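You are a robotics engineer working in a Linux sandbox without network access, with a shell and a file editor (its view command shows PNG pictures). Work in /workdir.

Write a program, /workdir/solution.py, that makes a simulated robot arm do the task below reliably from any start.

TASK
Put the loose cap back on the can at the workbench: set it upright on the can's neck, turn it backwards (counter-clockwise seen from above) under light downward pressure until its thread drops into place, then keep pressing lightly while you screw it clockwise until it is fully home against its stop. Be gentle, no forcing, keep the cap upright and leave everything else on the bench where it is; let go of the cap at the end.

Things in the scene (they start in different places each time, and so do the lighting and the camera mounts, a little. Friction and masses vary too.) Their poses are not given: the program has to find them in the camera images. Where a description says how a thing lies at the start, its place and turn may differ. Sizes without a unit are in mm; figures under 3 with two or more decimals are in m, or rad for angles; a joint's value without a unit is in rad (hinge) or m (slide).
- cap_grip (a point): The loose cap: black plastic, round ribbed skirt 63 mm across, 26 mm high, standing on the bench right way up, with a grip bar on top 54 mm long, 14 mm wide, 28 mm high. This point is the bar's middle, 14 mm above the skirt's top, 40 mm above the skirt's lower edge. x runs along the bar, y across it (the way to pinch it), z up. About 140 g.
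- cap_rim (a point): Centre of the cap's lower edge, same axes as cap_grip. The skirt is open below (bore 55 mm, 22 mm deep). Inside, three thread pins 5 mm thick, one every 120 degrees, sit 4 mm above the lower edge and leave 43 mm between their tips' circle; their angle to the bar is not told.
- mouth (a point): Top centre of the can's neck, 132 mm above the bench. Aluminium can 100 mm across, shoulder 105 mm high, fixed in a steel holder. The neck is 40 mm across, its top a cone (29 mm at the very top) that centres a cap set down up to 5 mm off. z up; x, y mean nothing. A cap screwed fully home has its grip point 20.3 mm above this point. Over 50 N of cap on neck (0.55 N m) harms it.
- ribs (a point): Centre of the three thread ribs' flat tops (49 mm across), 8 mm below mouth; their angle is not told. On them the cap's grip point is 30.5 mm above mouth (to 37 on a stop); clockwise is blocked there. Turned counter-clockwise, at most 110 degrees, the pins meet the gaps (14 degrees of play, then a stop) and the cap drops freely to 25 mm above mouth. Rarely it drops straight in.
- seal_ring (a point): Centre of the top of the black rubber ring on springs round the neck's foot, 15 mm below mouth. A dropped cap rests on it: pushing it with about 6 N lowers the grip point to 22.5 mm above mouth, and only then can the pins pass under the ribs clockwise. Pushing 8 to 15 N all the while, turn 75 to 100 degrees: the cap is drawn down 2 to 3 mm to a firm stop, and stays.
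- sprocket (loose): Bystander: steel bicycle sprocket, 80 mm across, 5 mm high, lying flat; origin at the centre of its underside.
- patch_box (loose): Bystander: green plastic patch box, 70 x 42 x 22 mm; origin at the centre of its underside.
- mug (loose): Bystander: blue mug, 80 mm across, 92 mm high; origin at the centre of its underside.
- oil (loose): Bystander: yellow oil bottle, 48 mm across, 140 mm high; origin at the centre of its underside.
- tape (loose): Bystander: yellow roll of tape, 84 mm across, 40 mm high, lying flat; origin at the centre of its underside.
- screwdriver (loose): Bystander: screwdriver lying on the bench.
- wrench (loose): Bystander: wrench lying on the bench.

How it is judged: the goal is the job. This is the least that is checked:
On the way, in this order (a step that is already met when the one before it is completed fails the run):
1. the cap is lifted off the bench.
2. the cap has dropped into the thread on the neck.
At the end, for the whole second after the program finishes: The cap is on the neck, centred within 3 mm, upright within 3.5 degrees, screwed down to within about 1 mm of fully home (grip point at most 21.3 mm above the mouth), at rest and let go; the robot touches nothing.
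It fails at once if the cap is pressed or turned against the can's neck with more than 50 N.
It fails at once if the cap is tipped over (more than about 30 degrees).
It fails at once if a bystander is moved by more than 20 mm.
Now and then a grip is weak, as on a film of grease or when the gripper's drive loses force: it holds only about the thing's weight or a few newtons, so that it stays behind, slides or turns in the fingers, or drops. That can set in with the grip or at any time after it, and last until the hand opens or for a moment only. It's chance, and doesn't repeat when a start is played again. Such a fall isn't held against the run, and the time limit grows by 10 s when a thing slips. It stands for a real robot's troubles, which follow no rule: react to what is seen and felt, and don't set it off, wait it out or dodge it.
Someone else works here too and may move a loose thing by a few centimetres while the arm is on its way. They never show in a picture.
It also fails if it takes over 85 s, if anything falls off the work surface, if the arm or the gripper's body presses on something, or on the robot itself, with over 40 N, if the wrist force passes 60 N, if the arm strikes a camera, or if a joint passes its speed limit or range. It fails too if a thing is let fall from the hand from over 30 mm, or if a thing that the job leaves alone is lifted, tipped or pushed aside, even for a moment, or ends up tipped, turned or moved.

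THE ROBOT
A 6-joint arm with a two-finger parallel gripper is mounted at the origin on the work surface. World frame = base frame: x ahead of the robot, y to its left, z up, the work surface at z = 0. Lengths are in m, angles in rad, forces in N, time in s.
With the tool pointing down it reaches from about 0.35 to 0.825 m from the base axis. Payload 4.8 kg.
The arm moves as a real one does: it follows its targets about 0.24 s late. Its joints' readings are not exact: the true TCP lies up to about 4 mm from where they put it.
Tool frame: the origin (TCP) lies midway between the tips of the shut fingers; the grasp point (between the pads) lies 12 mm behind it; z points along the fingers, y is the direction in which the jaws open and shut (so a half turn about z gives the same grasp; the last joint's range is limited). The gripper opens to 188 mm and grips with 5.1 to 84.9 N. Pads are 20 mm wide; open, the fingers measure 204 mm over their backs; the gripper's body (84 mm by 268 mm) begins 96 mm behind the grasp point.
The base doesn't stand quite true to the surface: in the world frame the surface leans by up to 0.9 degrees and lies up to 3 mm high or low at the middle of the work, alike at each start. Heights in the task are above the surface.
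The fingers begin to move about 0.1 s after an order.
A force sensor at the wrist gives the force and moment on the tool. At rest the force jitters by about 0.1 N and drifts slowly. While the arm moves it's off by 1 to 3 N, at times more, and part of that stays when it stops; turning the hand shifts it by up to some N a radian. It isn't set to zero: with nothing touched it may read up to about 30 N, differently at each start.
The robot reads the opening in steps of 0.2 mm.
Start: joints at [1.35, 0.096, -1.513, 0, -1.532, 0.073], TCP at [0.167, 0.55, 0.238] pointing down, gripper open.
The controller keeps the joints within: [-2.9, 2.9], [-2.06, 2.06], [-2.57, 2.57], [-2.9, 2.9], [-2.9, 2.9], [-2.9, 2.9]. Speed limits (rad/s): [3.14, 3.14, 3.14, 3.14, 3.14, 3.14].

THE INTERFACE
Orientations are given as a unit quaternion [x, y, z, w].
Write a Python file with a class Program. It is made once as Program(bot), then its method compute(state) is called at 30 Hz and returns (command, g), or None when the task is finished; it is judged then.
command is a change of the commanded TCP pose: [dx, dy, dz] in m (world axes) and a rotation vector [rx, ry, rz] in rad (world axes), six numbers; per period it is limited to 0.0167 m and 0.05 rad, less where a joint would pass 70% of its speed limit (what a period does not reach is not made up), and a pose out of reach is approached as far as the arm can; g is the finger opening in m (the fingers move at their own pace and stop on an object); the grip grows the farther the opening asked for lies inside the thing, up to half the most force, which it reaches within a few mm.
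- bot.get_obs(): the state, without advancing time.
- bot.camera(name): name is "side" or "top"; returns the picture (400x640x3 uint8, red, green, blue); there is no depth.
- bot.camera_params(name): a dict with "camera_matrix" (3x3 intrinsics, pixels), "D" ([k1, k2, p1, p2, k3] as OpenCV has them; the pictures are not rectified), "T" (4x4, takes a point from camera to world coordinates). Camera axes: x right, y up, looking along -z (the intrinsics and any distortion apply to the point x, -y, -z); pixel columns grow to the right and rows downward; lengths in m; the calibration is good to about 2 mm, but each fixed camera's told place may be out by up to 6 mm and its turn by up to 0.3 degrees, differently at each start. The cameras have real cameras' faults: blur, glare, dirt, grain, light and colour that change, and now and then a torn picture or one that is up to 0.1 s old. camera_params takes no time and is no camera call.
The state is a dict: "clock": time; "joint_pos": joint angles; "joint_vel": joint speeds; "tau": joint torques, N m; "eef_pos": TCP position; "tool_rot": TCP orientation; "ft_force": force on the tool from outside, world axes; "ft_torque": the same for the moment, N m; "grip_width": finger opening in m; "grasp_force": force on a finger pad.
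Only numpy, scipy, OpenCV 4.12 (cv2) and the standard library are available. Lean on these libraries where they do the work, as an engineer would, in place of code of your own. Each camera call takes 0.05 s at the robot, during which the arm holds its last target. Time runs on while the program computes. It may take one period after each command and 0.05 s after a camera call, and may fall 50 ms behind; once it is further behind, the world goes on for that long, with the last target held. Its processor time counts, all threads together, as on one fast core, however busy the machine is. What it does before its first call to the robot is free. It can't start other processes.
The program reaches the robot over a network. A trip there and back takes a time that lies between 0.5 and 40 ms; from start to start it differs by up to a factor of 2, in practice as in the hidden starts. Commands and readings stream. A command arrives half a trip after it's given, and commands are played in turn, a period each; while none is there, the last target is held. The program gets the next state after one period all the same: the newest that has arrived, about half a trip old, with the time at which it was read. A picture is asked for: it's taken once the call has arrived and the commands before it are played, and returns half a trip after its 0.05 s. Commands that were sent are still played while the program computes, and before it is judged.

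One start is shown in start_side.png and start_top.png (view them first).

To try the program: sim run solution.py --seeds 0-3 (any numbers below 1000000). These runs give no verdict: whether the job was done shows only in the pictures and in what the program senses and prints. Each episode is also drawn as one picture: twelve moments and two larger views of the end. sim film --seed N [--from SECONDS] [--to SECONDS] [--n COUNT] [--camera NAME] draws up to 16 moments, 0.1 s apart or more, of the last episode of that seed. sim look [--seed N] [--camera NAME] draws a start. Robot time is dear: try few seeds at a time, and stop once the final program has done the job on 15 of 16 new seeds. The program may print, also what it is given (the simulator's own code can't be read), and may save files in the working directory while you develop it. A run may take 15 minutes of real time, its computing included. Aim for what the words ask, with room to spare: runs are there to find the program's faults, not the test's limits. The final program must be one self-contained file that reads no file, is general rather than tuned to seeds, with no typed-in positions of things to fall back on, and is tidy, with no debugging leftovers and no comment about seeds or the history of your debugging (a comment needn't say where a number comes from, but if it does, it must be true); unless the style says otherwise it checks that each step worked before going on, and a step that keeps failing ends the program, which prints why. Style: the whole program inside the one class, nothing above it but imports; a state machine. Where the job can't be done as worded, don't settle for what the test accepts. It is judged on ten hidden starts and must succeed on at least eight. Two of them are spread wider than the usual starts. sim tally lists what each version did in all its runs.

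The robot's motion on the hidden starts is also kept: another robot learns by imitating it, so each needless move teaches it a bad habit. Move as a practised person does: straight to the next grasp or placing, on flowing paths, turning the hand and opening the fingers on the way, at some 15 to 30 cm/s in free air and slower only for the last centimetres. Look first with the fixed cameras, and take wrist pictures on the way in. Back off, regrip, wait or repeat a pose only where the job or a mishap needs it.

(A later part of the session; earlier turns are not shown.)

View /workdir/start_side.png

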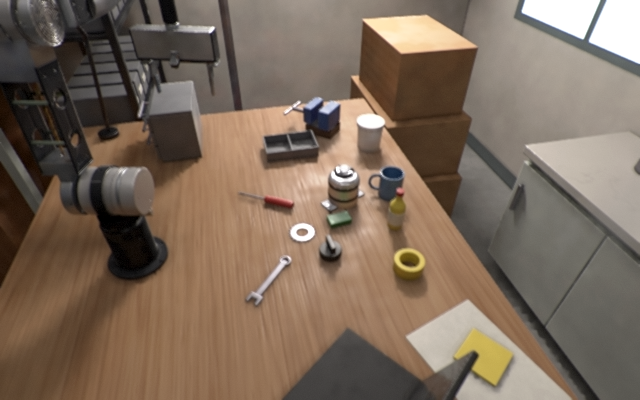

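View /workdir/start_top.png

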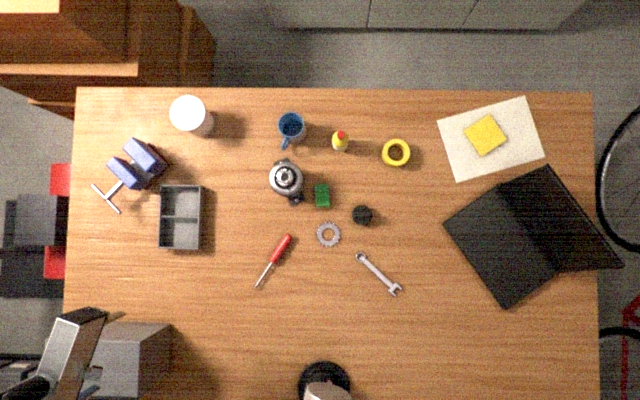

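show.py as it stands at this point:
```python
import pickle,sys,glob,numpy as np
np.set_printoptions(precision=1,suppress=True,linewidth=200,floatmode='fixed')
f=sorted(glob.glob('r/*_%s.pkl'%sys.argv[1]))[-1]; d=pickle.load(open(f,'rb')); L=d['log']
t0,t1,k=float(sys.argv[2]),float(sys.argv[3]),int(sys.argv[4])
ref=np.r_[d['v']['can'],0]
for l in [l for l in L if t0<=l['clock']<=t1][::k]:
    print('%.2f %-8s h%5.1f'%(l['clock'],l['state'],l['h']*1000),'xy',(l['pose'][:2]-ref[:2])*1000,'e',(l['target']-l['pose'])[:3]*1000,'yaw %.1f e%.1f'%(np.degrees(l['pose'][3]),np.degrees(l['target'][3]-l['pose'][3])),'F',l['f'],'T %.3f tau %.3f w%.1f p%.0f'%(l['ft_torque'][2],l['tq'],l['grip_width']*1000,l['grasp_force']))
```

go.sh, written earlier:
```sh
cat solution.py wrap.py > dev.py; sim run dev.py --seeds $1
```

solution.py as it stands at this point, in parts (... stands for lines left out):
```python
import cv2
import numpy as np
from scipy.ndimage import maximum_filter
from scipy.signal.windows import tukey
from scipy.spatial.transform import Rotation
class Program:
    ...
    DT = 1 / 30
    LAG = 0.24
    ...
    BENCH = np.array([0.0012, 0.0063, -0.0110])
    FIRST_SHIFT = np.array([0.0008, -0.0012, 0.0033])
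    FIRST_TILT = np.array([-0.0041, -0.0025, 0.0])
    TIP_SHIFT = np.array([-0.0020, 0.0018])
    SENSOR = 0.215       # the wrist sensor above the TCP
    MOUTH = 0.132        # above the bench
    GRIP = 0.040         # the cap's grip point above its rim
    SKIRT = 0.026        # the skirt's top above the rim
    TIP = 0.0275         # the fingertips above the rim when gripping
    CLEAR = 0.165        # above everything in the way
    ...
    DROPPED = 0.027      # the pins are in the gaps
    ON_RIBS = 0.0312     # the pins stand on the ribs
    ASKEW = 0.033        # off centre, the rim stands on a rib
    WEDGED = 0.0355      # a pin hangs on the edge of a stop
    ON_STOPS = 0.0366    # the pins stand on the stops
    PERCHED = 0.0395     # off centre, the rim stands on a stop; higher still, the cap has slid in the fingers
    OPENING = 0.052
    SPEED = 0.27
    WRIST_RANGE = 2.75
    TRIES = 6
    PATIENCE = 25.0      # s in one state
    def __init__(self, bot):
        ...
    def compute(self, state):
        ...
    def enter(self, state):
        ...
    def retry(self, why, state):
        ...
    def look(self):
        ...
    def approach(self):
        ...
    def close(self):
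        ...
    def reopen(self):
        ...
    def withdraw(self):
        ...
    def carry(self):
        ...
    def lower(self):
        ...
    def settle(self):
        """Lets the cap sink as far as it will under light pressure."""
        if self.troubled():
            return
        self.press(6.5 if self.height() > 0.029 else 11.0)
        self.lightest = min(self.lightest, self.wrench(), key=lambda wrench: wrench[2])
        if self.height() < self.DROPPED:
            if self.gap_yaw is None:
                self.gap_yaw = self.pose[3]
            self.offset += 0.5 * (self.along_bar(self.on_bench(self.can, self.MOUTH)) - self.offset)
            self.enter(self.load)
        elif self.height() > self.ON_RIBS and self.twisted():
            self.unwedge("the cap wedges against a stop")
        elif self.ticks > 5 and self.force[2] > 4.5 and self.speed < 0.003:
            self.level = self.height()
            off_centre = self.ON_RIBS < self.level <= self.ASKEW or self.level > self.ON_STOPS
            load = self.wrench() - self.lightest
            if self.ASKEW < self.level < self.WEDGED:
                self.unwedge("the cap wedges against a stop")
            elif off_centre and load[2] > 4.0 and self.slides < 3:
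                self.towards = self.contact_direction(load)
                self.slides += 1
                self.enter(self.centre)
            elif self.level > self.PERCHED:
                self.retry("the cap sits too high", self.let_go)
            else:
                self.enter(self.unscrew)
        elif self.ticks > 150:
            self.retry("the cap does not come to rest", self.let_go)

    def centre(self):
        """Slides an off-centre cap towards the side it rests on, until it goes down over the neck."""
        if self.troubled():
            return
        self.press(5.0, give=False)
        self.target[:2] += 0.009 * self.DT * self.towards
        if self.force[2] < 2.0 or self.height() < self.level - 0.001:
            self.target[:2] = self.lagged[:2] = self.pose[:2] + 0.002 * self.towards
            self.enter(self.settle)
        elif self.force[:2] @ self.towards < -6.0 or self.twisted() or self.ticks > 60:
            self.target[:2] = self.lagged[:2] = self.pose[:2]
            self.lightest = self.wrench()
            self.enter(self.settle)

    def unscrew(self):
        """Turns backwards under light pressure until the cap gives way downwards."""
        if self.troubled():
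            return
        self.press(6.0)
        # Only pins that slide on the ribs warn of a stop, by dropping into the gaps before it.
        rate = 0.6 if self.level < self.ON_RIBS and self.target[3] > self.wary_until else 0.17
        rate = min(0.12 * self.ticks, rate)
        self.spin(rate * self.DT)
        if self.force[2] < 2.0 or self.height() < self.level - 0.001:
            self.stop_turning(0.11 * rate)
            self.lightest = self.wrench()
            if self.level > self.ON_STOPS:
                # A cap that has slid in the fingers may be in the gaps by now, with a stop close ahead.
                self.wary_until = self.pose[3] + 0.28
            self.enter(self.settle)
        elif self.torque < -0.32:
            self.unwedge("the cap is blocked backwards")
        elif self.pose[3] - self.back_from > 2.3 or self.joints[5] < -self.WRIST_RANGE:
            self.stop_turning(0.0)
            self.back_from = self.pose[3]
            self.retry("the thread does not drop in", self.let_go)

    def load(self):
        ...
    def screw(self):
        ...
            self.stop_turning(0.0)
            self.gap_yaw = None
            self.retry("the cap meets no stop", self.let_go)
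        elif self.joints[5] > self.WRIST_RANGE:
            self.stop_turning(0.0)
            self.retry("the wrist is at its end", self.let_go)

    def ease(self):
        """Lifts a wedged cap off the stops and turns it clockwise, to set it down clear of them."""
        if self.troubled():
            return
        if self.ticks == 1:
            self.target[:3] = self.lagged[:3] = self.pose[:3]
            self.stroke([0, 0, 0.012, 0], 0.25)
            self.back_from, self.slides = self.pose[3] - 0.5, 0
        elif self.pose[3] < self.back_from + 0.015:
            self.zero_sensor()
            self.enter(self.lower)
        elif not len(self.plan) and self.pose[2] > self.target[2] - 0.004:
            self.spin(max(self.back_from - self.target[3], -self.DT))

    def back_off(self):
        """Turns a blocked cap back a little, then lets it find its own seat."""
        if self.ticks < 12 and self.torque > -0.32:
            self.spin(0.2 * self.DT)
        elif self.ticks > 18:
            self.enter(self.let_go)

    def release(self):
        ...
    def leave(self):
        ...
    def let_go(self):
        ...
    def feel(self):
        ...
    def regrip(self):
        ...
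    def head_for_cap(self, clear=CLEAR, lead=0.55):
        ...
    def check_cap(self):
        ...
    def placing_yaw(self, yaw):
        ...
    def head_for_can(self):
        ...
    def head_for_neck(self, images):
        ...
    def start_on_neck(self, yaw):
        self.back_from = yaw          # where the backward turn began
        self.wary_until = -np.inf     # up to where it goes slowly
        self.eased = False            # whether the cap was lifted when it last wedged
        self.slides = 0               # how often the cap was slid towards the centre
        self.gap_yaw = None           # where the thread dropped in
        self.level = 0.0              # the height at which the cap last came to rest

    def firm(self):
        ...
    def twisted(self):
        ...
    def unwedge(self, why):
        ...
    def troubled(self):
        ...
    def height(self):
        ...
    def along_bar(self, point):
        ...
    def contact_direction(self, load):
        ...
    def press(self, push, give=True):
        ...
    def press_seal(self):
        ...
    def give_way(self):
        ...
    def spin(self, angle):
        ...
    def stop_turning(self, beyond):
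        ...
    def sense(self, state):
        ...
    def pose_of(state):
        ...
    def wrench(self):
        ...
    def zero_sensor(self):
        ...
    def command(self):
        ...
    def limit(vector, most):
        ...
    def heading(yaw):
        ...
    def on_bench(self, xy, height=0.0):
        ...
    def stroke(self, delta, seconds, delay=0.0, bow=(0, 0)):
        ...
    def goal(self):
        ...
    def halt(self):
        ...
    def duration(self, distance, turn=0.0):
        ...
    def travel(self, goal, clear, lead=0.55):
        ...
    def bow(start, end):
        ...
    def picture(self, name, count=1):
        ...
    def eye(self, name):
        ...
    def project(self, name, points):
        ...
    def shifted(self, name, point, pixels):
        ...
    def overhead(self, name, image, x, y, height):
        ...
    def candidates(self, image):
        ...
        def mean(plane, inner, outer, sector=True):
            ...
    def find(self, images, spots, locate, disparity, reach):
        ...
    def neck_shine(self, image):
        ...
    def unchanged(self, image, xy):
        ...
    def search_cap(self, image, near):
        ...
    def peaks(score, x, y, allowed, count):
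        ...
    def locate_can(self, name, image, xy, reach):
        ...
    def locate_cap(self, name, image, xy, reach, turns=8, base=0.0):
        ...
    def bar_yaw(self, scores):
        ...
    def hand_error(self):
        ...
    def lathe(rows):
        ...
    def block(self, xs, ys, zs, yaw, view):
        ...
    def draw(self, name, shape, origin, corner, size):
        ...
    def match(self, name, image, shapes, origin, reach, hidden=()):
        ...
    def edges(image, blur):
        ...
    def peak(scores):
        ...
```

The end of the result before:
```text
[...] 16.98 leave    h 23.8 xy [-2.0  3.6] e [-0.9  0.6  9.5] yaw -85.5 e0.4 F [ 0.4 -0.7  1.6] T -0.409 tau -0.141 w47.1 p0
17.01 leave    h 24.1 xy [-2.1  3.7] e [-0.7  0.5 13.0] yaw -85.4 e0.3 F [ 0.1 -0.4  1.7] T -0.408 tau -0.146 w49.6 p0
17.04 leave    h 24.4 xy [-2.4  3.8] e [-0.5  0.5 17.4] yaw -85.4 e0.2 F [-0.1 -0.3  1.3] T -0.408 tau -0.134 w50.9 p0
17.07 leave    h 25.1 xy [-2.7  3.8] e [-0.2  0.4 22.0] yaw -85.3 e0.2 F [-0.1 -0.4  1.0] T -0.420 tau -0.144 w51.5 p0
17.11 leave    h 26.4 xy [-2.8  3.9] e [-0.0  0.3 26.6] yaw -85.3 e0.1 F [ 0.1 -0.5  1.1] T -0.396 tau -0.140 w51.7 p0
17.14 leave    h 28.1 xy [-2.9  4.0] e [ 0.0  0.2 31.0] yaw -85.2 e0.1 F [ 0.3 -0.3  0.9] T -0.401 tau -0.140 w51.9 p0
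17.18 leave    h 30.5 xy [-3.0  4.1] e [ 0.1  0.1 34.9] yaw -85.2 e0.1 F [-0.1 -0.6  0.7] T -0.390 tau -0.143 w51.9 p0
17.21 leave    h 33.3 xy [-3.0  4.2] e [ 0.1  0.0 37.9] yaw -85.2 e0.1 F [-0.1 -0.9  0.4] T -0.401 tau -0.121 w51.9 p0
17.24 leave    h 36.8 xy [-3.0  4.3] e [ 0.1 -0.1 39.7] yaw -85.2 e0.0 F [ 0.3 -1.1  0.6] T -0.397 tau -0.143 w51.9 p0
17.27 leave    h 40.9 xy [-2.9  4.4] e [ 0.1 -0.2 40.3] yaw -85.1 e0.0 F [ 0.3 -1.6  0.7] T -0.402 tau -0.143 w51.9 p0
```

```bash
cd /workdir && python3 - <<'E'
s=open('solution.py').read()
def rep(a,b):
    global s
    assert s.count(a)==1,(s.count(a),a)
    s=s.replace(a,b)
a=s.index("        if self.force[2] < 2.0 or self.height() < self.level - 0.001:\n            self.target[:2]"); b=s.index("    def unscrew(self):")
s=s[:a]+'''        if self.force[:2] @ self.towards < -5.5 or self.twisted() or self.ticks > 60:
            self.target[:2] = self.lagged[:2] = self.pose[:2]
            self.slides = self.SLIDES
            self.enter(self.settle)
        elif self.force[2] < 2.0 or self.height() < self.level - 0.001:
            self.target[:2] = self.lagged[:2] = self.pose[:2] + 0.002 * self.towards
            self.towards = np.zeros(2)
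            self.enter(self.settle)

'''+s[b:]
rep("self.slides < 3:","self.slides < self.SLIDES:")
rep("    TRIES = 6\n","    TRIES = 6\n    SLIDES = 3           # towards the centre, for each setting down\n")
a=s.index("    def ease(self):"); b=s.index("    def back_off(self):")
s=s[:a]+'''    def ease(self):
        """Lifts a wedged cap off the stops and turns it clockwise, to set it down clear of them."""
        if self.troubled():
            return
        if self.ticks == 1:
            self.target[:3] = self.lagged[:3] = self.pose[:3]
            self.back_from, self.slides = self.target[3] - 0.5, 0
            move = self.offset * (self.heading(self.target[3]) - self.heading(self.back_from))
            self.stroke([0, 0, 0.012, 0], 0.25)
            self.stroke([*move + 0.003 * self.towards, 0, -0.5], 0.7, 0.4)
            self.towards = np.zeros(2)
        elif not len(self.plan) and self.pose[3] < self.back_from + 0.02:
            self.zero_sensor()
            self.enter(self.lower)

'''+s[b:]
rep("""        self.slides = 0               # how often the cap was slid towards the centre
""","""        self.slides = 0               # how often the cap was slid towards the centre
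        self.towards = np.zeros(2)    # the way to the centre, until the cap has slid there
""")
open('solution.py','w').write(s)
E
sh go.sh 114-119
```

```text
seed 114: ran (21.8 s, 0.14 s of it while the program computed)
  peaks (forces smoothed over 0.04 s; joint_speed as a share of its limit): {'wrist_N': 13.89, 'joint_speed': 0.34}
  printed:
    check 3.1 True 0.98 0.98; hand close [ 2.5 -4.2] 0.61 yaw 73
    hand carry [-7.9 -4.4] 0.63 yaw 5
    10.7 s: the cap is blocked backwards; trying again.
    19.2 s: at the stop after 84 degrees, 18.9 mm above the mouth.
    The cap is screwed home. Most torque in the last joint: 0.43 N m.
    tau -0.40..0.43  Fscrew 7.4..11.6 Fz -5.9..15.7 Flat 9.5 minpinch 42
    tau before screw -0.40..0.17
    2669 look@0.0(h0.0 y73) approach@0.5(h0.0 y73) close@4.0(h0.0 y73) carry@4.4(h-95.5 y73) lower@6.8(h63.7 y4) settle@8.1(h37.5 y4) centre@9.0(h32.0 y4) settle@10.1(h32.6 y4) unscrew@10.5(h32.1 y4) ease@10.7(h32.0 y4) lower@12.1(h45.8 y-26) settle@13.7(h30.1 y-26) unscrew@13.9(h29.9 y-26) settle@14.5(h28.2 y-23) load@14.8(h26.5 y-22) screw@15.6(h20.6 y-22) release@19.2(h18.9 y-106) leave@19.7(h21.5 y-106) a=0.8
seed 115: ran (21.92 s, 0.2 s of it while the program computed)
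  peaks (forces smoothed over 0.04 s; joint_speed as a share of its limit): {'wrist_N': 9.84, 'joint_speed': 0.34}
  printed:
    check 2.9 True 0.99 0.99; hand close [-4.8  1.2] 0.65 yaw 83
    hand carry [-3.3  1.5] 0.69 yaw 10
    10.6 s: the cap is blocked backwards; trying again.
    19.3 s: at the stop after 86 degrees, 18.5 mm above the mouth.
    The cap is screwed home. Most torque in the last joint: 0.53 N m.
    tau -0.42..0.53  Fscrew 7.9..11.2 Fz -4.4..11.5 Flat 7.1 minpinch 42
    tau before screw -0.42..0.26
    2812 look@0.0(h0.0 y73) approach@0.6(h0.0 y73) close@3.8(h0.0 y83) carry@4.2(h-96.3 y83) lower@7.1(h55.9 y10) settle@8.3(h37.4 y10) centre@8.5(h36.8 y10) settle@8.8(h34.2 y10) centre@9.5(h31.8 y10) settle@10.1(h32.0 y10) unscrew@10.3(h32.0 y10) ease@10.6(h31.8 y11) lower@12.0(h45.7 y-18) settle@13.6(h29.9 y-19) unscrew@13.8(h29.6 y-19) settle@14.4(h27.4 y-15) load@14.5(h26.9 y-14) screw@15.3(h20.9 y-14) release@19.3(h18.5 y-101) leave@19.8(h23.0 y-101) a=5.1
seed 116: ran (25.77 s, 0.25 s of it while the program computed)
  peaks (forces smoothed over 0.04 s; joint_speed as a share of its limit): {'wrist_N': 14.81, 'joint_speed': 0.35}
  printed:
    check 3.8 True 1.00 1.00; hand close [-9.2  5.6] 0.82 yaw 43
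    hand carry [-7.5  2.7] 0.44 yaw 41
    10.2 s: the cap is blocked backwards; trying again.
    23.2 s: at the stop after 88 degrees, 19.9 mm above the mouth.
    The cap is screwed home. Most torque in the last joint: 0.45 N m.
    tau -0.34..0.45  Fscrew 6.3..8.4 Fz -5.0..15.2 Flat 6.0 minpinch 42
    tau before screw -0.34..0.28
    2981 look@0.0(h0.0 y73) approach@0.6(h0.0 y73) close@4.8(h0.0 y43) carry@5.1(h-89.2 y43) lower@7.0(h66.2 y41) settle@9.1(h30.2 y41) unscrew@9.3(h30.1 y41) ease@10.3(h29.8 y63) lower@11.7(h41.7 y32) settle@13.1(h30.2 y31) unscrew@13.3(h30.0 y31) settle@17.7(h28.7 y86) load@18.3(h26.8 y89) screw@19.1(h21.6 y89) release@23.3(h19.8 y1) leave@23.7(h23.8 y1) a=2.6
seed 117: ran (25.23 s, 0.14 s of it while the program computed)
  peaks (forces smoothed over 0.04 s; joint_speed as a share of its limit): {'wrist_N': 10.44, 'joint_speed': 0.25}; upsets: ['cap was moved 29 mm at 3.5 s']
  printed:
    check 4.3 False -0.19 0.16; 4.3 s: the cap has moved by 28 mm.
    hand close [-5.9  5.7] 0.63 yaw -43
    6.6 s: the cap slipped out of the fingers; trying again.
    check 7.6 False 0.68 0.95; 7.6 s: the cap has moved by 6 mm.
    hand close [-5.6  5.9] 0.66 yaw -44
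    hand carry [-4.   3.7] 0.31 yaw -11
    22.6 s: at the stop after 92 degrees, 18.6 mm above the mouth.
    The cap is screwed home. Most torque in the last joint: 0.60 N m.
    tau -0.31..0.60  Fscrew 7.1..11.7 Fz -2.9..11.8 Flat 2.4 minpinch 0
    tau before screw -0.31..0.20
    10487 look@0.0(h0.0 y73) approach@0.5(h0.0 y73) close@5.8(h0.0 y-43) carry@6.1(h-86.5 y-43) reopen@6.7(h-42.9 y-43) approach@7.6(h-9.7 y-43) close@9.1(h-84.4 y-44) carry@9.5(h-86.5 y-44) lower@12.5(h63.9 y-10) settle@13.9(h37.5 y-10) centre@14.1(h37.0 y-10) settle@14.4(h33.7 y-10) unscrew@15.4(h30.1 y-10) settle@16.6(h28.1 y21) load@16.9(h26.8 y24) screw@17.9(h20.5 y23) release@22.7(h18.6 y-68) leave@23.1(h22.4 y-69) a=4.7
seed 118: ran (20.11 s, 0.18 s of it while the program computed)
  peaks (forces smoothed over 0.04 s; joint_speed as a share of its limit): {'wrist_N': 14.02, 'joint_speed': 0.34}; upsets: ['cap was moved 15 mm at 2.3 s']
  printed:
    check 3.0 False -0.16 0.66; 3.0 s: the cap has moved by 15 mm.
    hand close [-2.2  6.1] 0.75 yaw 69
    hand carry [-6.   2.8] 0.73 yaw 10
    17.5 s: at the stop after 89 degrees, 19.3 mm above the mouth.
    The cap is screwed home. Most torque in the last joint: 0.52 N m.
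    tau -0.25..0.52  Fscrew 7.0..10.9 Fz -6.2..15.4 Flat 6.8 minpinch 42
    tau before screw -0.25..0.28
    4153 look@0.0(h0.0 y73) approach@0.5(h0.0 y73) close@4.4(h0.0 y69) carry@4.8(h-95.3 y69) lower@7.1(h63.7 y10) settle@8.4(h38.0 y10) centre@8.6(h37.8 y10) settle@9.8(h36.5 y10) unscrew@11.2(h30.2 y10) settle@12.1(h28.3 y29) load@12.5(h26.7 y31) screw@13.2(h21.7 y31) release@17.6(h19.2 y-58) leave@18.0(h21.7 y-58) a=-1.6
seed 119: ran (24.22 s, 0.23 s of it while the program computed)
  peaks (forces smoothed over 0.04 s; joint_speed as a share of its limit): {'wrist_N': 15.16, 'joint_speed': 0.34}; upsets: ['cap was moved 27 mm at 3.6 s']
  printed:
    check 4.2 False -0.05 0.08; 4.2 s: the cap has moved by 27 mm.
    hand close [-3.   7.1] 0.86 yaw -46
    hand carry [-4.4  6.1] 0.62 yaw -21
    12.3 s: the cap is blocked backwards; trying again.
    21.6 s: at the stop after 97 degrees, 18.7 mm above the mouth.
    The cap is screwed home. Most torque in the last joint: 0.50 N m.
    tau -0.34..0.50  Fscrew 8.0..11.4 Fz -2.4..15.5 Flat 5.0 minpinch 42
    tau before screw -0.34..0.21
    7442 look@0.0(h0.0 y73) approach@0.6(h0.0 y73) close@5.6(h0.0 y-46) carry@6.0(h-88.8 y-46) lower@8.7(h62.5 y-21) settle@10.2(h35.9 y-21) unscrew@10.3(h35.8 y-21) settle@11.1(h33.8 y-16) unscrew@11.8(h30.0 y-15) ease@12.4(h29.7 y-6) lower@13.8(h43.3 y-37) settle@15.2(h28.3 y-38) load@15.4(h26.5 y-38) screw@16.0(h21.0 y-38) release@21.6(h18.7 y-135) leave@22.1(h22.6 y-134) a=7.2
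seed 114 drawn, picture: /workdir/pics/film_71_114.png
seed 115 drawn, picture: /workdir/pics/film_71_115.png
seed 116 drawn, picture: /workdir/pics/film_71_116.png
seed 117 drawn, picture: /workdir/pics/film_71_117.png
seed 118 drawn, picture: /workdir/pics/film_71_118.png
seed 119 drawn, picture: /workdir/pics/film_71_119.png
6 run
```

```bash
cd /workdir && python3 show.py 2981 9.0 10.6 2; python3 show.py 2981 16.5 24.5 5; python3 show.py 7442 11.6 12.7 2; python3 show.py 2812 8.2 10.8 3
```

```text
9.00 lower    h 30.6 xy [-3.8 -0.6] e [ 0.4  0.1 -2.8] yaw 41.0 e-0.1 F [-0.3  0.3 -0.5] T 0.016 tau 0.108 w13.7 p42
9.07 lower    h 30.3 xy [-3.8 -0.6] e [ 0.4  0.1 -3.3] yaw 41.0 e-0.1 F [-0.5  0.2  2.0] T -0.000 tau 0.106 w13.7 p42
9.13 settle   h 30.2 xy [-3.8 -0.6] e [ 0.4  0.1 -2.1] yaw 41.0 e-0.1 F [-0.4  0.0  5.0] T 0.001 tau 0.107 w13.7 p42
9.20 settle   h 30.1 xy [-3.8 -0.7] e [ 0.4  0.2 -2.0] yaw 41.0 e-0.1 F [-0.3  0.4  7.5] T -0.006 tau 0.106 w13.7 p42
9.27 settle   h 30.1 xy [-3.8 -0.7] e [ 0.4  0.2 -2.0] yaw 41.0 e-0.1 F [-0.5  0.6  8.2] T -0.003 tau 0.090 w13.7 p42
9.33 unscrew  h 30.1 xy [-3.8 -0.7] e [ 0.4  0.2 -2.0] yaw 41.0 e0.1 F [-0.5  0.6  8.6] T 0.012 tau 0.105 w13.7 p42
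9.40 unscrew  h 30.1 xy [-3.8 -0.7] e [ 0.5  0.1 -2.0] yaw 41.0 e1.3 F [-0.5  0.7  8.6] T -0.010 tau 0.086 w13.7 p42
9.47 unscrew  h 30.1 xy [-3.8 -0.7] e [ 0.5  0.0 -2.0] yaw 41.0 e3.3 F [-0.4  0.9  8.9] T -0.015 tau -0.149 w13.7 p42
9.53 unscrew  h 30.1 xy [-3.7 -0.7] e [ 0.6 -0.1 -2.0] yaw 41.3 e5.3 F [-0.7  0.6  8.8] T -0.049 tau -0.215 w13.7 p42
9.60 unscrew  h 30.1 xy [-3.6 -0.6] e [ 0.6 -0.3 -2.0] yaw 42.2 e6.7 F [-0.7  0.7  8.6] T -0.058 tau -0.213 w13.7 p42
9.67 unscrew  h 30.1 xy [-3.5 -0.4] e [ 0.5 -0.5 -2.0] yaw 43.5 e7.7 F [-0.9  1.4  8.3] T -0.059 tau -0.237 w13.7 p42
9.73 unscrew  h 30.1 xy [-3.3 -0.3] e [ 0.4 -0.6 -1.9] yaw 45.1 e8.4 F [-0.9  2.4  8.7] T -0.060 tau -0.230 w13.7 p42
9.80 unscrew  h 30.0 xy [-3.3 -0.2] e [ 0.4 -0.7 -1.9] yaw 47.0 e8.8 F [-0.6  2.4  9.4] T -0.071 tau -0.244 w13.7 p42
9.87 unscrew  h 30.0 xy [-3.1 -0.1] e [ 0.4 -0.7 -1.5] yaw 49.1 e9.0 F [-0.5  2.8 11.1] T -0.066 tau -0.233 w13.7 p42
9.93 unscrew  h 29.9 xy [-3.0 -0.2] e [ 0.4 -0.5 -1.2] yaw 51.2 e9.1 F [-0.1  2.6 11.1] T -0.061 tau -0.250 w13.7 p42
10.00 unscrew  h 29.9 xy [-2.9  0.1] e [ 0.4 -0.7 -0.8] yaw 53.4 e9.2 F [-0.6  3.6 12.1] T -0.102 tau -0.282 w13.7 p42
10.07 unscrew  h 29.9 xy [-2.9  0.1] e [ 0.4 -0.6 -0.4] yaw 55.7 e9.3 F [-1.1  4.1 13.2] T -0.120 tau -0.304 w13.7 p42
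10.13 unscrew  h 29.9 xy [-2.9  0.2] e [ 0.5 -0.5  0.3] yaw 57.9 e9.3 F [-0.7  4.3 15.0] T -0.110 tau -0.300 w13.7 p42
10.20 unscrew  h 29.8 xy [-2.8  0.4] e [ 0.5 -0.5  1.0] yaw 60.2 e9.3 F [-0.7  5.3 14.8] T -0.127 tau -0.306 w13.7 p43
10.27 ease     h 29.8 xy [-3.0  0.3] e [0.0 0.0 0.3] yaw 62.5 e-2.7 F [-1.5  5.7 14.6] T -0.106 tau -0.294 w13.7 p42
10.33 ease     h 29.7 xy [-2.7 -0.2] e [-0.3  0.5  3.6] yaw 64.5 e-4.6 F [ 0.2  1.8 11.9] T -0.064 tau -0.245 w13.7 p42
10.40 ease     h 29.9 xy [-2.8 -0.2] e [-0.2  0.5  8.6] yaw 65.1 e-5.3 F [-0.1  2.0 12.0] T 0.022 tau 0.171 w13.7 p42
10.47 ease     h 30.0 xy [-3.0 -0.6] e [ 0.1  0.9 11.5] yaw 64.4 e-4.6 F [0.6 0.7 9.5] T 0.054 tau 0.185 w13.7 p42
10.53 ease     h 30.2 xy [-3.3 -0.9] e [ 0.4  1.2 11.6] yaw 63.2 e-3.3 F [0.1 0.4 4.6] T 0.034 tau 0.157 w13.7 p42
10.60 ease     h 30.9 xy [-3.7 -1.0] e [ 0.8  1.3 10.9] yaw 62.1 e-2.3 F [-0.1  0.7 -1.1] T 0.016 tau 0.144 w13.7 p42
16.50 unscrew  h 30.0 xy [-4.9  1.1] e [ 2.2 -1.0  1.4] yaw 60.6 e2.3 F [-0.3  0.5  8.3] T -0.036 tau -0.201 w13.7 p42
16.67 unscrew  h 30.1 xy [-4.7  1.0] e [ 2.1 -0.9  1.4] yaw 62.2 e2.3 F [0.3 0.6 8.4] T -0.038 tau -0.199 w13.7 p42
16.83 unscrew  h 30.1 xy [-4.5  0.9] e [ 2.0 -0.9  1.4] yaw 63.9 e2.3 F [0.1 0.8 8.6] T -0.024 tau -0.195 w13.7 p42
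17.00 unscrew  h 30.1 xy [-4.4  0.8] e [ 2.1 -0.8  1.4] yaw 65.5 e3.9 F [-0.0  0.8  9.0] T -0.025 tau -0.193 w13.7 p42
17.17 unscrew  h 30.1 xy [-4.2  0.6] e [ 2.1 -0.8  1.4] yaw 67.9 e7.2 F [-0.0  0.9  8.7] T -0.041 tau -0.223 w13.7 p42
17.33 unscrew  h 30.1 xy [-3.9  0.6] e [ 2.1 -0.8  1.4] yaw 72.4 e8.5 F [0.5 0.9 8.4] T -0.032 tau -0.225 w13.7 p42
17.50 unscrew  h 30.0 xy [-3.4  0.8] e [ 1.9 -1.0  1.4] yaw 77.7 e8.9 F [-0.2  1.4  7.9] T -0.036 tau -0.219 w13.7 p42
17.67 unscrew  h 29.3 xy [-2.8  0.3] e [ 1.7 -0.5  2.1] yaw 83.6 e8.7 F [0.5 1.4 4.6] T 0.029 tau -0.133 w13.7 p42
17.83 settle   h 28.1 xy [-3.6 -0.6] e [2.3 0.4 1.3] yaw 88.6 e0.0 F [-0.5  0.1  0.1] T 0.043 tau -0.141 w13.7 p42
18.00 settle   h 27.6 xy [-3.7 -0.5] e [ 2.4  0.4 -0.3] yaw 89.0 e-0.5 F [-0.0  0.6  0.2] T 0.029 tau -0.137 w13.7 p42
18.17 settle   h 27.4 xy [-3.5 -0.8] e [ 2.2  0.7 -2.1] yaw 88.9 e-0.4 F [-0.3  0.9 -0.0] T 0.038 tau 0.148 w13.7 p42
18.33 load     h 26.8 xy [-3.1 -0.3] e [ 1.7  0.2 -3.5] yaw 88.8 e-0.3 F [-2.8  0.7  0.6] T 0.094 tau 0.234 w13.7 p42
18.50 load     h 26.0 xy [-2.4  0.7] e [ 0.3 -0.7 -4.9] yaw 88.8 e-0.2 F [-5.6  1.1  0.9] T 0.071 tau 0.214 w13.7 p42
18.67 load     h 24.3 xy [-2.2  0.3] e [-0.6 -0.4 -4.5] yaw 88.7 e-0.1 F [-5.6 -1.0  4.1] T 0.066 tau 0.201 w13.7 p42
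18.83 load     h 22.9 xy [-2.2  0.3] e [-1.2 -0.5 -3.1] yaw 88.7 e-0.1 F [-5.3 -1.0  5.8] T 0.072 tau 0.202 w13.7 p42
19.00 load     h 22.0 xy [-2.3  0.2] e [-1.6 -0.6 -2.2] yaw 88.7 e-0.1 F [-4.2 -0.6  7.3] T 0.069 tau 0.207 w13.7 p42
19.17 screw    h 21.5 xy [-2.3  0.2] e [-2.0 -0.6 -1.6] yaw 88.7 e-0.8 F [-3.6 -0.4  8.0] T 0.075 tau 0.204 w13.7 p42
19.33 screw    h 21.1 xy [-2.3  0.2] e [-2.4 -0.6 -1.3] yaw 88.3 e-3.7 F [-3.0 -0.5  8.2] T 0.154 tau 0.285 w13.7 p42
19.50 screw    h 20.9 xy [-2.2  0.0] e [-2.7 -0.5 -1.1] yaw 86.2 e-5.1 F [-2.3 -1.2  7.3] T 0.171 tau 0.308 w13.7 p42
19.67 screw    h 21.0 xy [-2.4 -0.2] e [-2.9 -0.3 -1.2] yaw 83.2 e-6.4 F [-1.7 -0.8  7.9] T 0.146 tau 0.299 w13.7 p42
19.83 screw    h 21.0 xy [-2.4 -0.2] e [-3.1 -0.2 -1.2] yaw 79.4 e-8.2 F [-1.3 -0.6  7.7] T 0.135 tau 0.291 w13.7 p42
20.00 screw    h 21.1 xy [-2.5 -0.2] e [-3.3 -0.1 -1.3] yaw 74.5 e-10.3 F [-1.5 -0.0  7.4] T 0.142 tau 0.302 w13.7 p42
20.17 screw    h 21.1 xy [-2.8 -0.5] e [-3.3  0.3 -1.3] yaw 68.4 e-11.3 F [-1.3 -0.4  7.6] T 0.141 tau 0.303 w13.7 p42
20.33 screw    h 21.0 xy [-3.0 -0.6] e [-3.4  0.7 -1.2] yaw 61.5 e-11.6 F [-1.0 -0.3  7.7] T 0.135 tau 0.294 w13.7 p42
20.50 screw    h 21.1 xy [-3.0 -0.7] e [-3.6  1.0 -1.3] yaw 54.3 e-11.6 F [-0.9  0.4  8.2] T 0.131 tau 0.290 w13.7 p42
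20.67 screw    h 21.1 xy [-3.2 -0.7] e [-3.6  1.3 -1.3] yaw 47.2 e-11.6 F [-1.3 -0.7  7.8] T 0.125 tau 0.320 w13.7 p42
20.83 screw    h 21.1 xy [-3.4 -0.4] e [-3.6  1.3 -1.3] yaw 40.0 e-11.6 F [-0.8 -0.0  7.6] T 0.114 tau 0.291 w13.7 p42
21.00 screw    h 21.0 xy [-3.4 -0.3] e [-3.8  1.4 -1.5] yaw 32.9 e-11.3 F [-1.1 -0.4  6.5] T 0.112 tau 0.306 w13.7 p42
21.17 screw    h 20.7 xy [-3.6 -0.1] e [-3.6  1.4 -1.6] yaw 26.0 e-9.1 F [-0.8 -0.9  6.5] T 0.114 tau 0.303 w13.7 p42
21.33 screw    h 20.5 xy [-3.7  0.1] e [-3.6  1.3 -1.5] yaw 20.2 e-6.5 F [-0.8 -0.6  7.1] T 0.112 tau 0.305 w13.7 p42
21.50 screw    h 20.4 xy [-3.7  0.3] e [-3.6  1.3 -1.6] yaw 16.1 e-4.4 F [-0.6 -0.2  6.8] T 0.107 tau 0.311 w13.7 p42
21.67 screw    h 20.3 xy [-3.7  0.4] e [-3.6  1.2 -1.8] yaw 13.2 e-2.9 F [-0.2 -1.1  6.3] T 0.113 tau 0.307 w13.7 p42
21.83 screw    h 20.2 xy [-3.7  0.5] e [-3.6  1.2 -1.8] yaw 11.2 e-2.1 F [-0.3 -1.0  6.9] T 0.122 tau 0.306 w13.7 p42
22.00 screw    h 20.1 xy [-3.7  0.5] e [-3.6  1.1 -1.7] yaw 9.8 e-1.8 F [-0.9 -0.6  7.7] T 0.114 tau 0.311 w13.7 p42
22.17 screw    h 20.1 xy [-3.7  0.6] e [-3.7  1.1 -1.7] yaw 8.5 e-1.8 F [-0.7 -1.0  7.8] T 0.119 tau 0.316 w13.7 p42
22.33 screw    h 20.1 xy [-3.7  0.7] e [-3.6  1.1 -1.6] yaw 7.4 e-1.7 F [-0.9 -0.8  7.2] T 0.108 tau 0.313 w13.7 p42
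22.50 screw    h 20.1 xy [-3.7  0.7] e [-3.7  1.1 -1.7] yaw 6.2 e-1.7 F [-1.0 -1.0  7.3] T 0.111 tau 0.306 w13.7 p42
22.67 screw    h 20.0 xy [-3.7  0.8] e [-3.7  1.1 -1.6] yaw 5.1 e-1.7 F [-0.3 -0.8  6.9] T 0.117 tau 0.312 w13.7 p42
22.83 screw    h 20.0 xy [-3.8  0.8] e [-3.6  1.1 -1.9] yaw 3.9 e-1.7 F [-0.6 -0.9  6.6] T 0.108 tau 0.313 w13.7 p42
23.00 screw    h 20.0 xy [-3.8  0.8] e [-3.6  1.1 -1.8] yaw 2.8 e-1.8 F [-1.1 -1.4  7.1] T 0.142 tau 0.349 w13.7 p42
23.17 screw    h 19.9 xy [-4.1  0.7] e [-3.5  1.2 -1.8] yaw 1.7 e-1.8 F [-2.3 -1.8  8.1] T 0.179 tau 0.399 w13.7 p42
23.33 release  h 19.8 xy [-4.3  0.6] e [-3.5  1.1  8.1] yaw 0.7 e0.5 F [-3.6 -2.2  9.4] T 0.224 tau 0.450 w13.7 p42
23.50 release  h 20.1 xy [-4.5  0.6] e [-3.3  1.1  7.7] yaw 0.7 e0.5 F [ 0.1 -1.0  1.3] T 0.106 tau -0.030 w13.7 p42
23.67 leave    h 23.8 xy [-7.5 -0.5] e [-0.2  2.2  4.8] yaw 0.8 e0.4 F [-0.4 -1.1  1.9] T -0.024 tau -0.143 w27.0 p0
23.83 leave    h 26.8 xy [-8.4  0.7] e [ 0.6  1.0 16.1] yaw 1.1 e0.1 F [-0.7 -0.4  1.2] T -0.025 tau -0.139 w50.9 p0
24.00 leave    h 35.4 xy [-8.3  1.3] e [ 0.6  0.4 37.0] yaw 1.3 e-0.0 F [-0.9 -0.4  0.6] T -0.027 tau -0.138 w51.9 p0
24.17 leave    h 56.7 xy [-7.6  1.8] e [-0.2 -0.1 34.3] yaw 1.3 e-0.1 F [-0.4 -0.5  2.5] T -0.022 tau -0.151 w51.9 p0
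24.33 leave    h 78.4 xy [-7.1  1.9] e [-0.6 -0.2 14.4] yaw 1.3 e-0.1 F [0.1 0.1 2.1] T -0.021 tau -0.131 w51.9 p0
11.62 settle   h 30.3 xy [-8.5  3.6] e [ 1.2 -0.3 -1.5] yaw -14.9 e-0.2 F [-1.4 -0.8  0.6] T 0.178 tau -0.090 w13.7 p42
11.68 settle   h 30.1 xy [-8.4  3.6] e [ 1.1 -0.3 -1.6] yaw -14.9 e-0.2 F [-2.0 -1.0  2.2] T 0.187 tau -0.066 w13.7 p42
11.75 settle   h 30.0 xy [-8.4  3.6] e [ 0.9 -0.3 -1.5] yaw -14.9 e-0.2 F [-2.9 -0.9  4.4] T 0.180 tau -0.033 w13.7 p42
11.82 unscrew  h 30.0 xy [-8.3  3.5] e [ 0.6 -0.3 -1.5] yaw -14.9 e0.0 F [-3.9 -0.4  6.2] T 0.204 tau 0.001 w13.7 p42
11.88 unscrew  h 29.9 xy [-8.2  3.5] e [ 0.2 -0.5 -1.3] yaw -14.9 e1.1 F [-4.6 -1.1  8.0] T 0.211 tau 0.010 w13.7 p42
11.95 unscrew  h 29.9 xy [-8.2  3.5] e [-0.1 -0.8 -1.1] yaw -14.9 e3.1 F [-4.6 -1.0  9.4] T 0.184 tau -0.074 w13.7 p42
12.02 unscrew  h 29.8 xy [-8.0  3.5] e [-0.5 -1.1 -0.7] yaw -14.5 e5.1 F [-4.4 -0.7 10.5] T 0.139 tau -0.098 w13.7 p42
12.08 unscrew  h 29.8 xy [-7.5  3.5] e [-1.1 -1.3 -0.4] yaw -13.7 e6.6 F [-3.3 -0.1 11.0] T 0.093 tau -0.137 w13.7 p42
12.15 unscrew  h 29.7 xy [-7.0  3.6] e [-1.7 -1.6 -0.1] yaw -12.5 e7.7 F [-2.1  0.4 11.3] T 0.083 tau -0.149 w13.7 p42
12.22 unscrew  h 29.7 xy [-7.0  3.9] e [-1.7 -2.1  0.3] yaw -11.3 e8.7 F [-2.0  0.8 12.5] T -0.002 tau -0.242 w13.7 p42
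12.28 unscrew  h 29.7 xy [-7.2  4.3] e [-1.6 -2.7  0.8] yaw -9.3 e9.1 F [-2.2  0.2 13.6] T -0.016 tau -0.263 w13.7 p42
12.35 unscrew  h 29.7 xy [-7.4  4.5] e [-1.3 -1.9  1.4] yaw -7.3 e-2.1 F [-3.0 -0.1 14.3] T -0.067 tau -0.323 w13.7 p42
12.42 ease     h 29.6 xy [-7.6  4.4] e [0.1 0.0 1.5] yaw -5.1 e-4.3 F [-4.3 -0.5 15.1] T -0.075 tau -0.302 w13.7 p42
12.48 ease     h 29.6 xy [-7.6  4.3] e [0.1 0.1 6.1] yaw -3.9 e-5.5 F [-5.0 -0.5 15.1] T 0.038 tau -0.157 w13.7 p42
12.55 ease     h 29.6 xy [-7.6  4.2] e [ 0.0  0.3 10.6] yaw -3.9 e-5.5 F [-4.2 -1.2 15.3] T 0.099 tau 0.179 w13.7 p42
12.62 ease     h 29.7 xy [-7.4  3.8] e [-0.1  0.7 12.0] yaw -5.3 e-4.1 F [-2.0 -1.5 12.4] T 0.127 tau 0.204 w13.7 p42
12.68 ease     h 30.0 xy [-7.5  3.4] e [-0.1  1.1 11.7] yaw -6.7 e-2.7 F [ 0.5 -0.6  5.4] T 0.079 tau 0.145 w13.7 p42
8.22 lower    h 37.6 xy [-3.7  1.1] e [ 0.0  0.1 -3.3] yaw 10.2 e-0.1 F [-0.1  0.5  2.3] T 0.303 tau -0.139 w13.7 p42
8.32 settle   h 37.3 xy [-3.8  1.1] e [ 0.0  0.1 -2.1] yaw 10.2 e-0.1 F [0.2 0.8 5.4] T 0.303 tau -0.159 w13.7 p42
8.42 settle   h 36.9 xy [-3.8  1.0] e [ 0.0  0.2 -1.7] yaw 10.2 e-0.1 F [0.0 0.9 7.3] T 0.320 tau -0.181 w13.7 p42
8.52 centre   h 36.7 xy [-3.8  0.9] e [-0.4 -0.1 -1.5] yaw 10.2 e-0.1 F [0.1 0.8 7.5] T 0.309 tau -0.169 w13.7 p42
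8.62 centre   h 36.6 xy [-3.8  0.9] e [-1.0 -0.7 -1.4] yaw 10.2 e-0.1 F [0.0 0.9 7.6] T 0.308 tau -0.153 w13.7 p42
8.72 centre   h 36.5 xy [-3.8  0.9] e [-1.7 -1.3 -1.2] yaw 10.3 e-0.2 F [0.1 0.9 8.3] T 0.316 tau -0.137 w13.7 p42
8.82 settle   h 34.1 xy [-4.6  0.1] e [-1.0 -0.8  0.3] yaw 10.4 e-0.3 F [-0.3  0.3 -1.4] T 0.323 tau -0.134 w13.7 p42
8.92 settle   h 33.7 xy [-4.3 -0.5] e [-1.3 -0.2 -0.4] yaw 10.1 e0.0 F [ 0.4  0.7 -0.1] T 0.302 tau -0.148 w13.7 p42
9.02 settle   h 33.4 xy [-4.5 -0.6] e [-1.1 -0.1 -0.9] yaw 10.0 e0.1 F [1.2 0.7 0.7] T 0.271 tau -0.179 w13.7 p42
9.12 settle   h 32.8 xy [-4.7 -0.1] e [-0.9 -0.5 -1.0] yaw 10.2 e-0.1 F [1.6 0.4 0.3] T 0.327 tau -0.139 w13.7 p42
9.22 settle   h 32.3 xy [-4.7 -0.2] e [-0.7 -0.4 -1.2] yaw 10.2 e-0.1 F [2.0 0.7 0.9] T 0.297 tau -0.167 w13.7 p42
9.32 settle   h 31.9 xy [-4.7 -0.2] e [-0.7 -0.4 -1.4] yaw 10.2 e-0.1 F [1.9 0.7 1.5] T 0.301 tau -0.168 w13.7 p42
9.42 settle   h 31.9 xy [-4.7 -0.2] e [-0.6 -0.4 -1.4] yaw 10.3 e-0.2 F [1.6 0.7 4.3] T 0.284 tau -0.186 w13.7 p42
9.52 centre   h 31.8 xy [-4.6 -0.1] e [-1.3 -0.3 -1.3] yaw 10.3 e-0.2 F [1.1 0.8 7.1] T 0.275 tau -0.193 w13.7 p42
9.62 centre   h 31.8 xy [-4.6 -0.2] e [-2.2 -0.2 -1.0] yaw 10.3 e-0.2 F [0.9 0.8 8.5] T 0.271 tau -0.194 w13.7 p42
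9.72 centre   h 31.8 xy [-4.6 -0.1] e [-3.1 -0.1 -0.3] yaw 10.3 e-0.2 F [ 1.2  0.9 11.0] T 0.273 tau -0.197 w13.7 p42
9.82 centre   h 31.8 xy [-4.7 -0.1] e [-3.9  0.0  0.1] yaw 10.3 e-0.2 F [ 1.9  0.7 10.3] T 0.272 tau -0.204 w13.7 p42
9.92 centre   h 31.9 xy [-4.8 -0.1] e [-4.7  0.1  0.1] yaw 10.3 e-0.2 F [ 3.8 -0.0  8.4] T 0.293 tau -0.188 w13.7 p42
10.02 centre   h 32.0 xy [-5.0 -0.0] e [-5.4  0.2  0.0] yaw 10.3 e-0.2 F [ 5.5 -0.6  6.4] T 0.320 tau -0.150 w13.7 p42
10.12 settle   h 32.0 xy [-5.1 -0.0] e [ 0.6 -0.1 -0.5] yaw 10.4 e-0.2 F [ 7.0 -0.8  4.6] T 0.343 tau -0.145 w13.7 p42
10.22 settle   h 32.0 xy [-5.1  0.0] e [ 1.3 -0.2 -0.8] yaw 10.4 e-0.3 F [ 7.0 -1.0  4.6] T 0.328 tau -0.058 w13.7 p42
10.32 unscrew  h 32.0 xy [-5.0  0.0] e [ 1.7 -0.3 -0.9] yaw 10.4 e0.3 F [ 5.7 -0.5  5.5] T 0.336 tau 0.064 w13.7 p42
10.42 unscrew  h 31.8 xy [-4.8 -0.0] e [ 1.4 -0.2 -0.7] yaw 10.4 e1.3 F [1.5 0.8 9.0] T 0.310 tau -0.149 w13.7 p42
10.52 unscrew  h 31.8 xy [-4.6 -0.0] e [ 1.2 -0.3 -0.3] yaw 10.7 e1.9 F [ 0.2  1.2 10.4] T 0.241 tau -0.255 w13.7 p42
10.62 ease     h 31.8 xy [-4.5  0.0] e [0.0 0.0 0.3] yaw 11.3 e-1.8 F [ 0.3  1.3 10.5] T 0.114 tau -0.376 w13.7 p42
10.72 ease     h 31.8 xy [-4.5  0.0] e [-0.0  0.0  6.0] yaw 11.5 e-2.0 F [0.6 1.5 9.6] T 0.122 tau -0.001 w13.7 p42
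```

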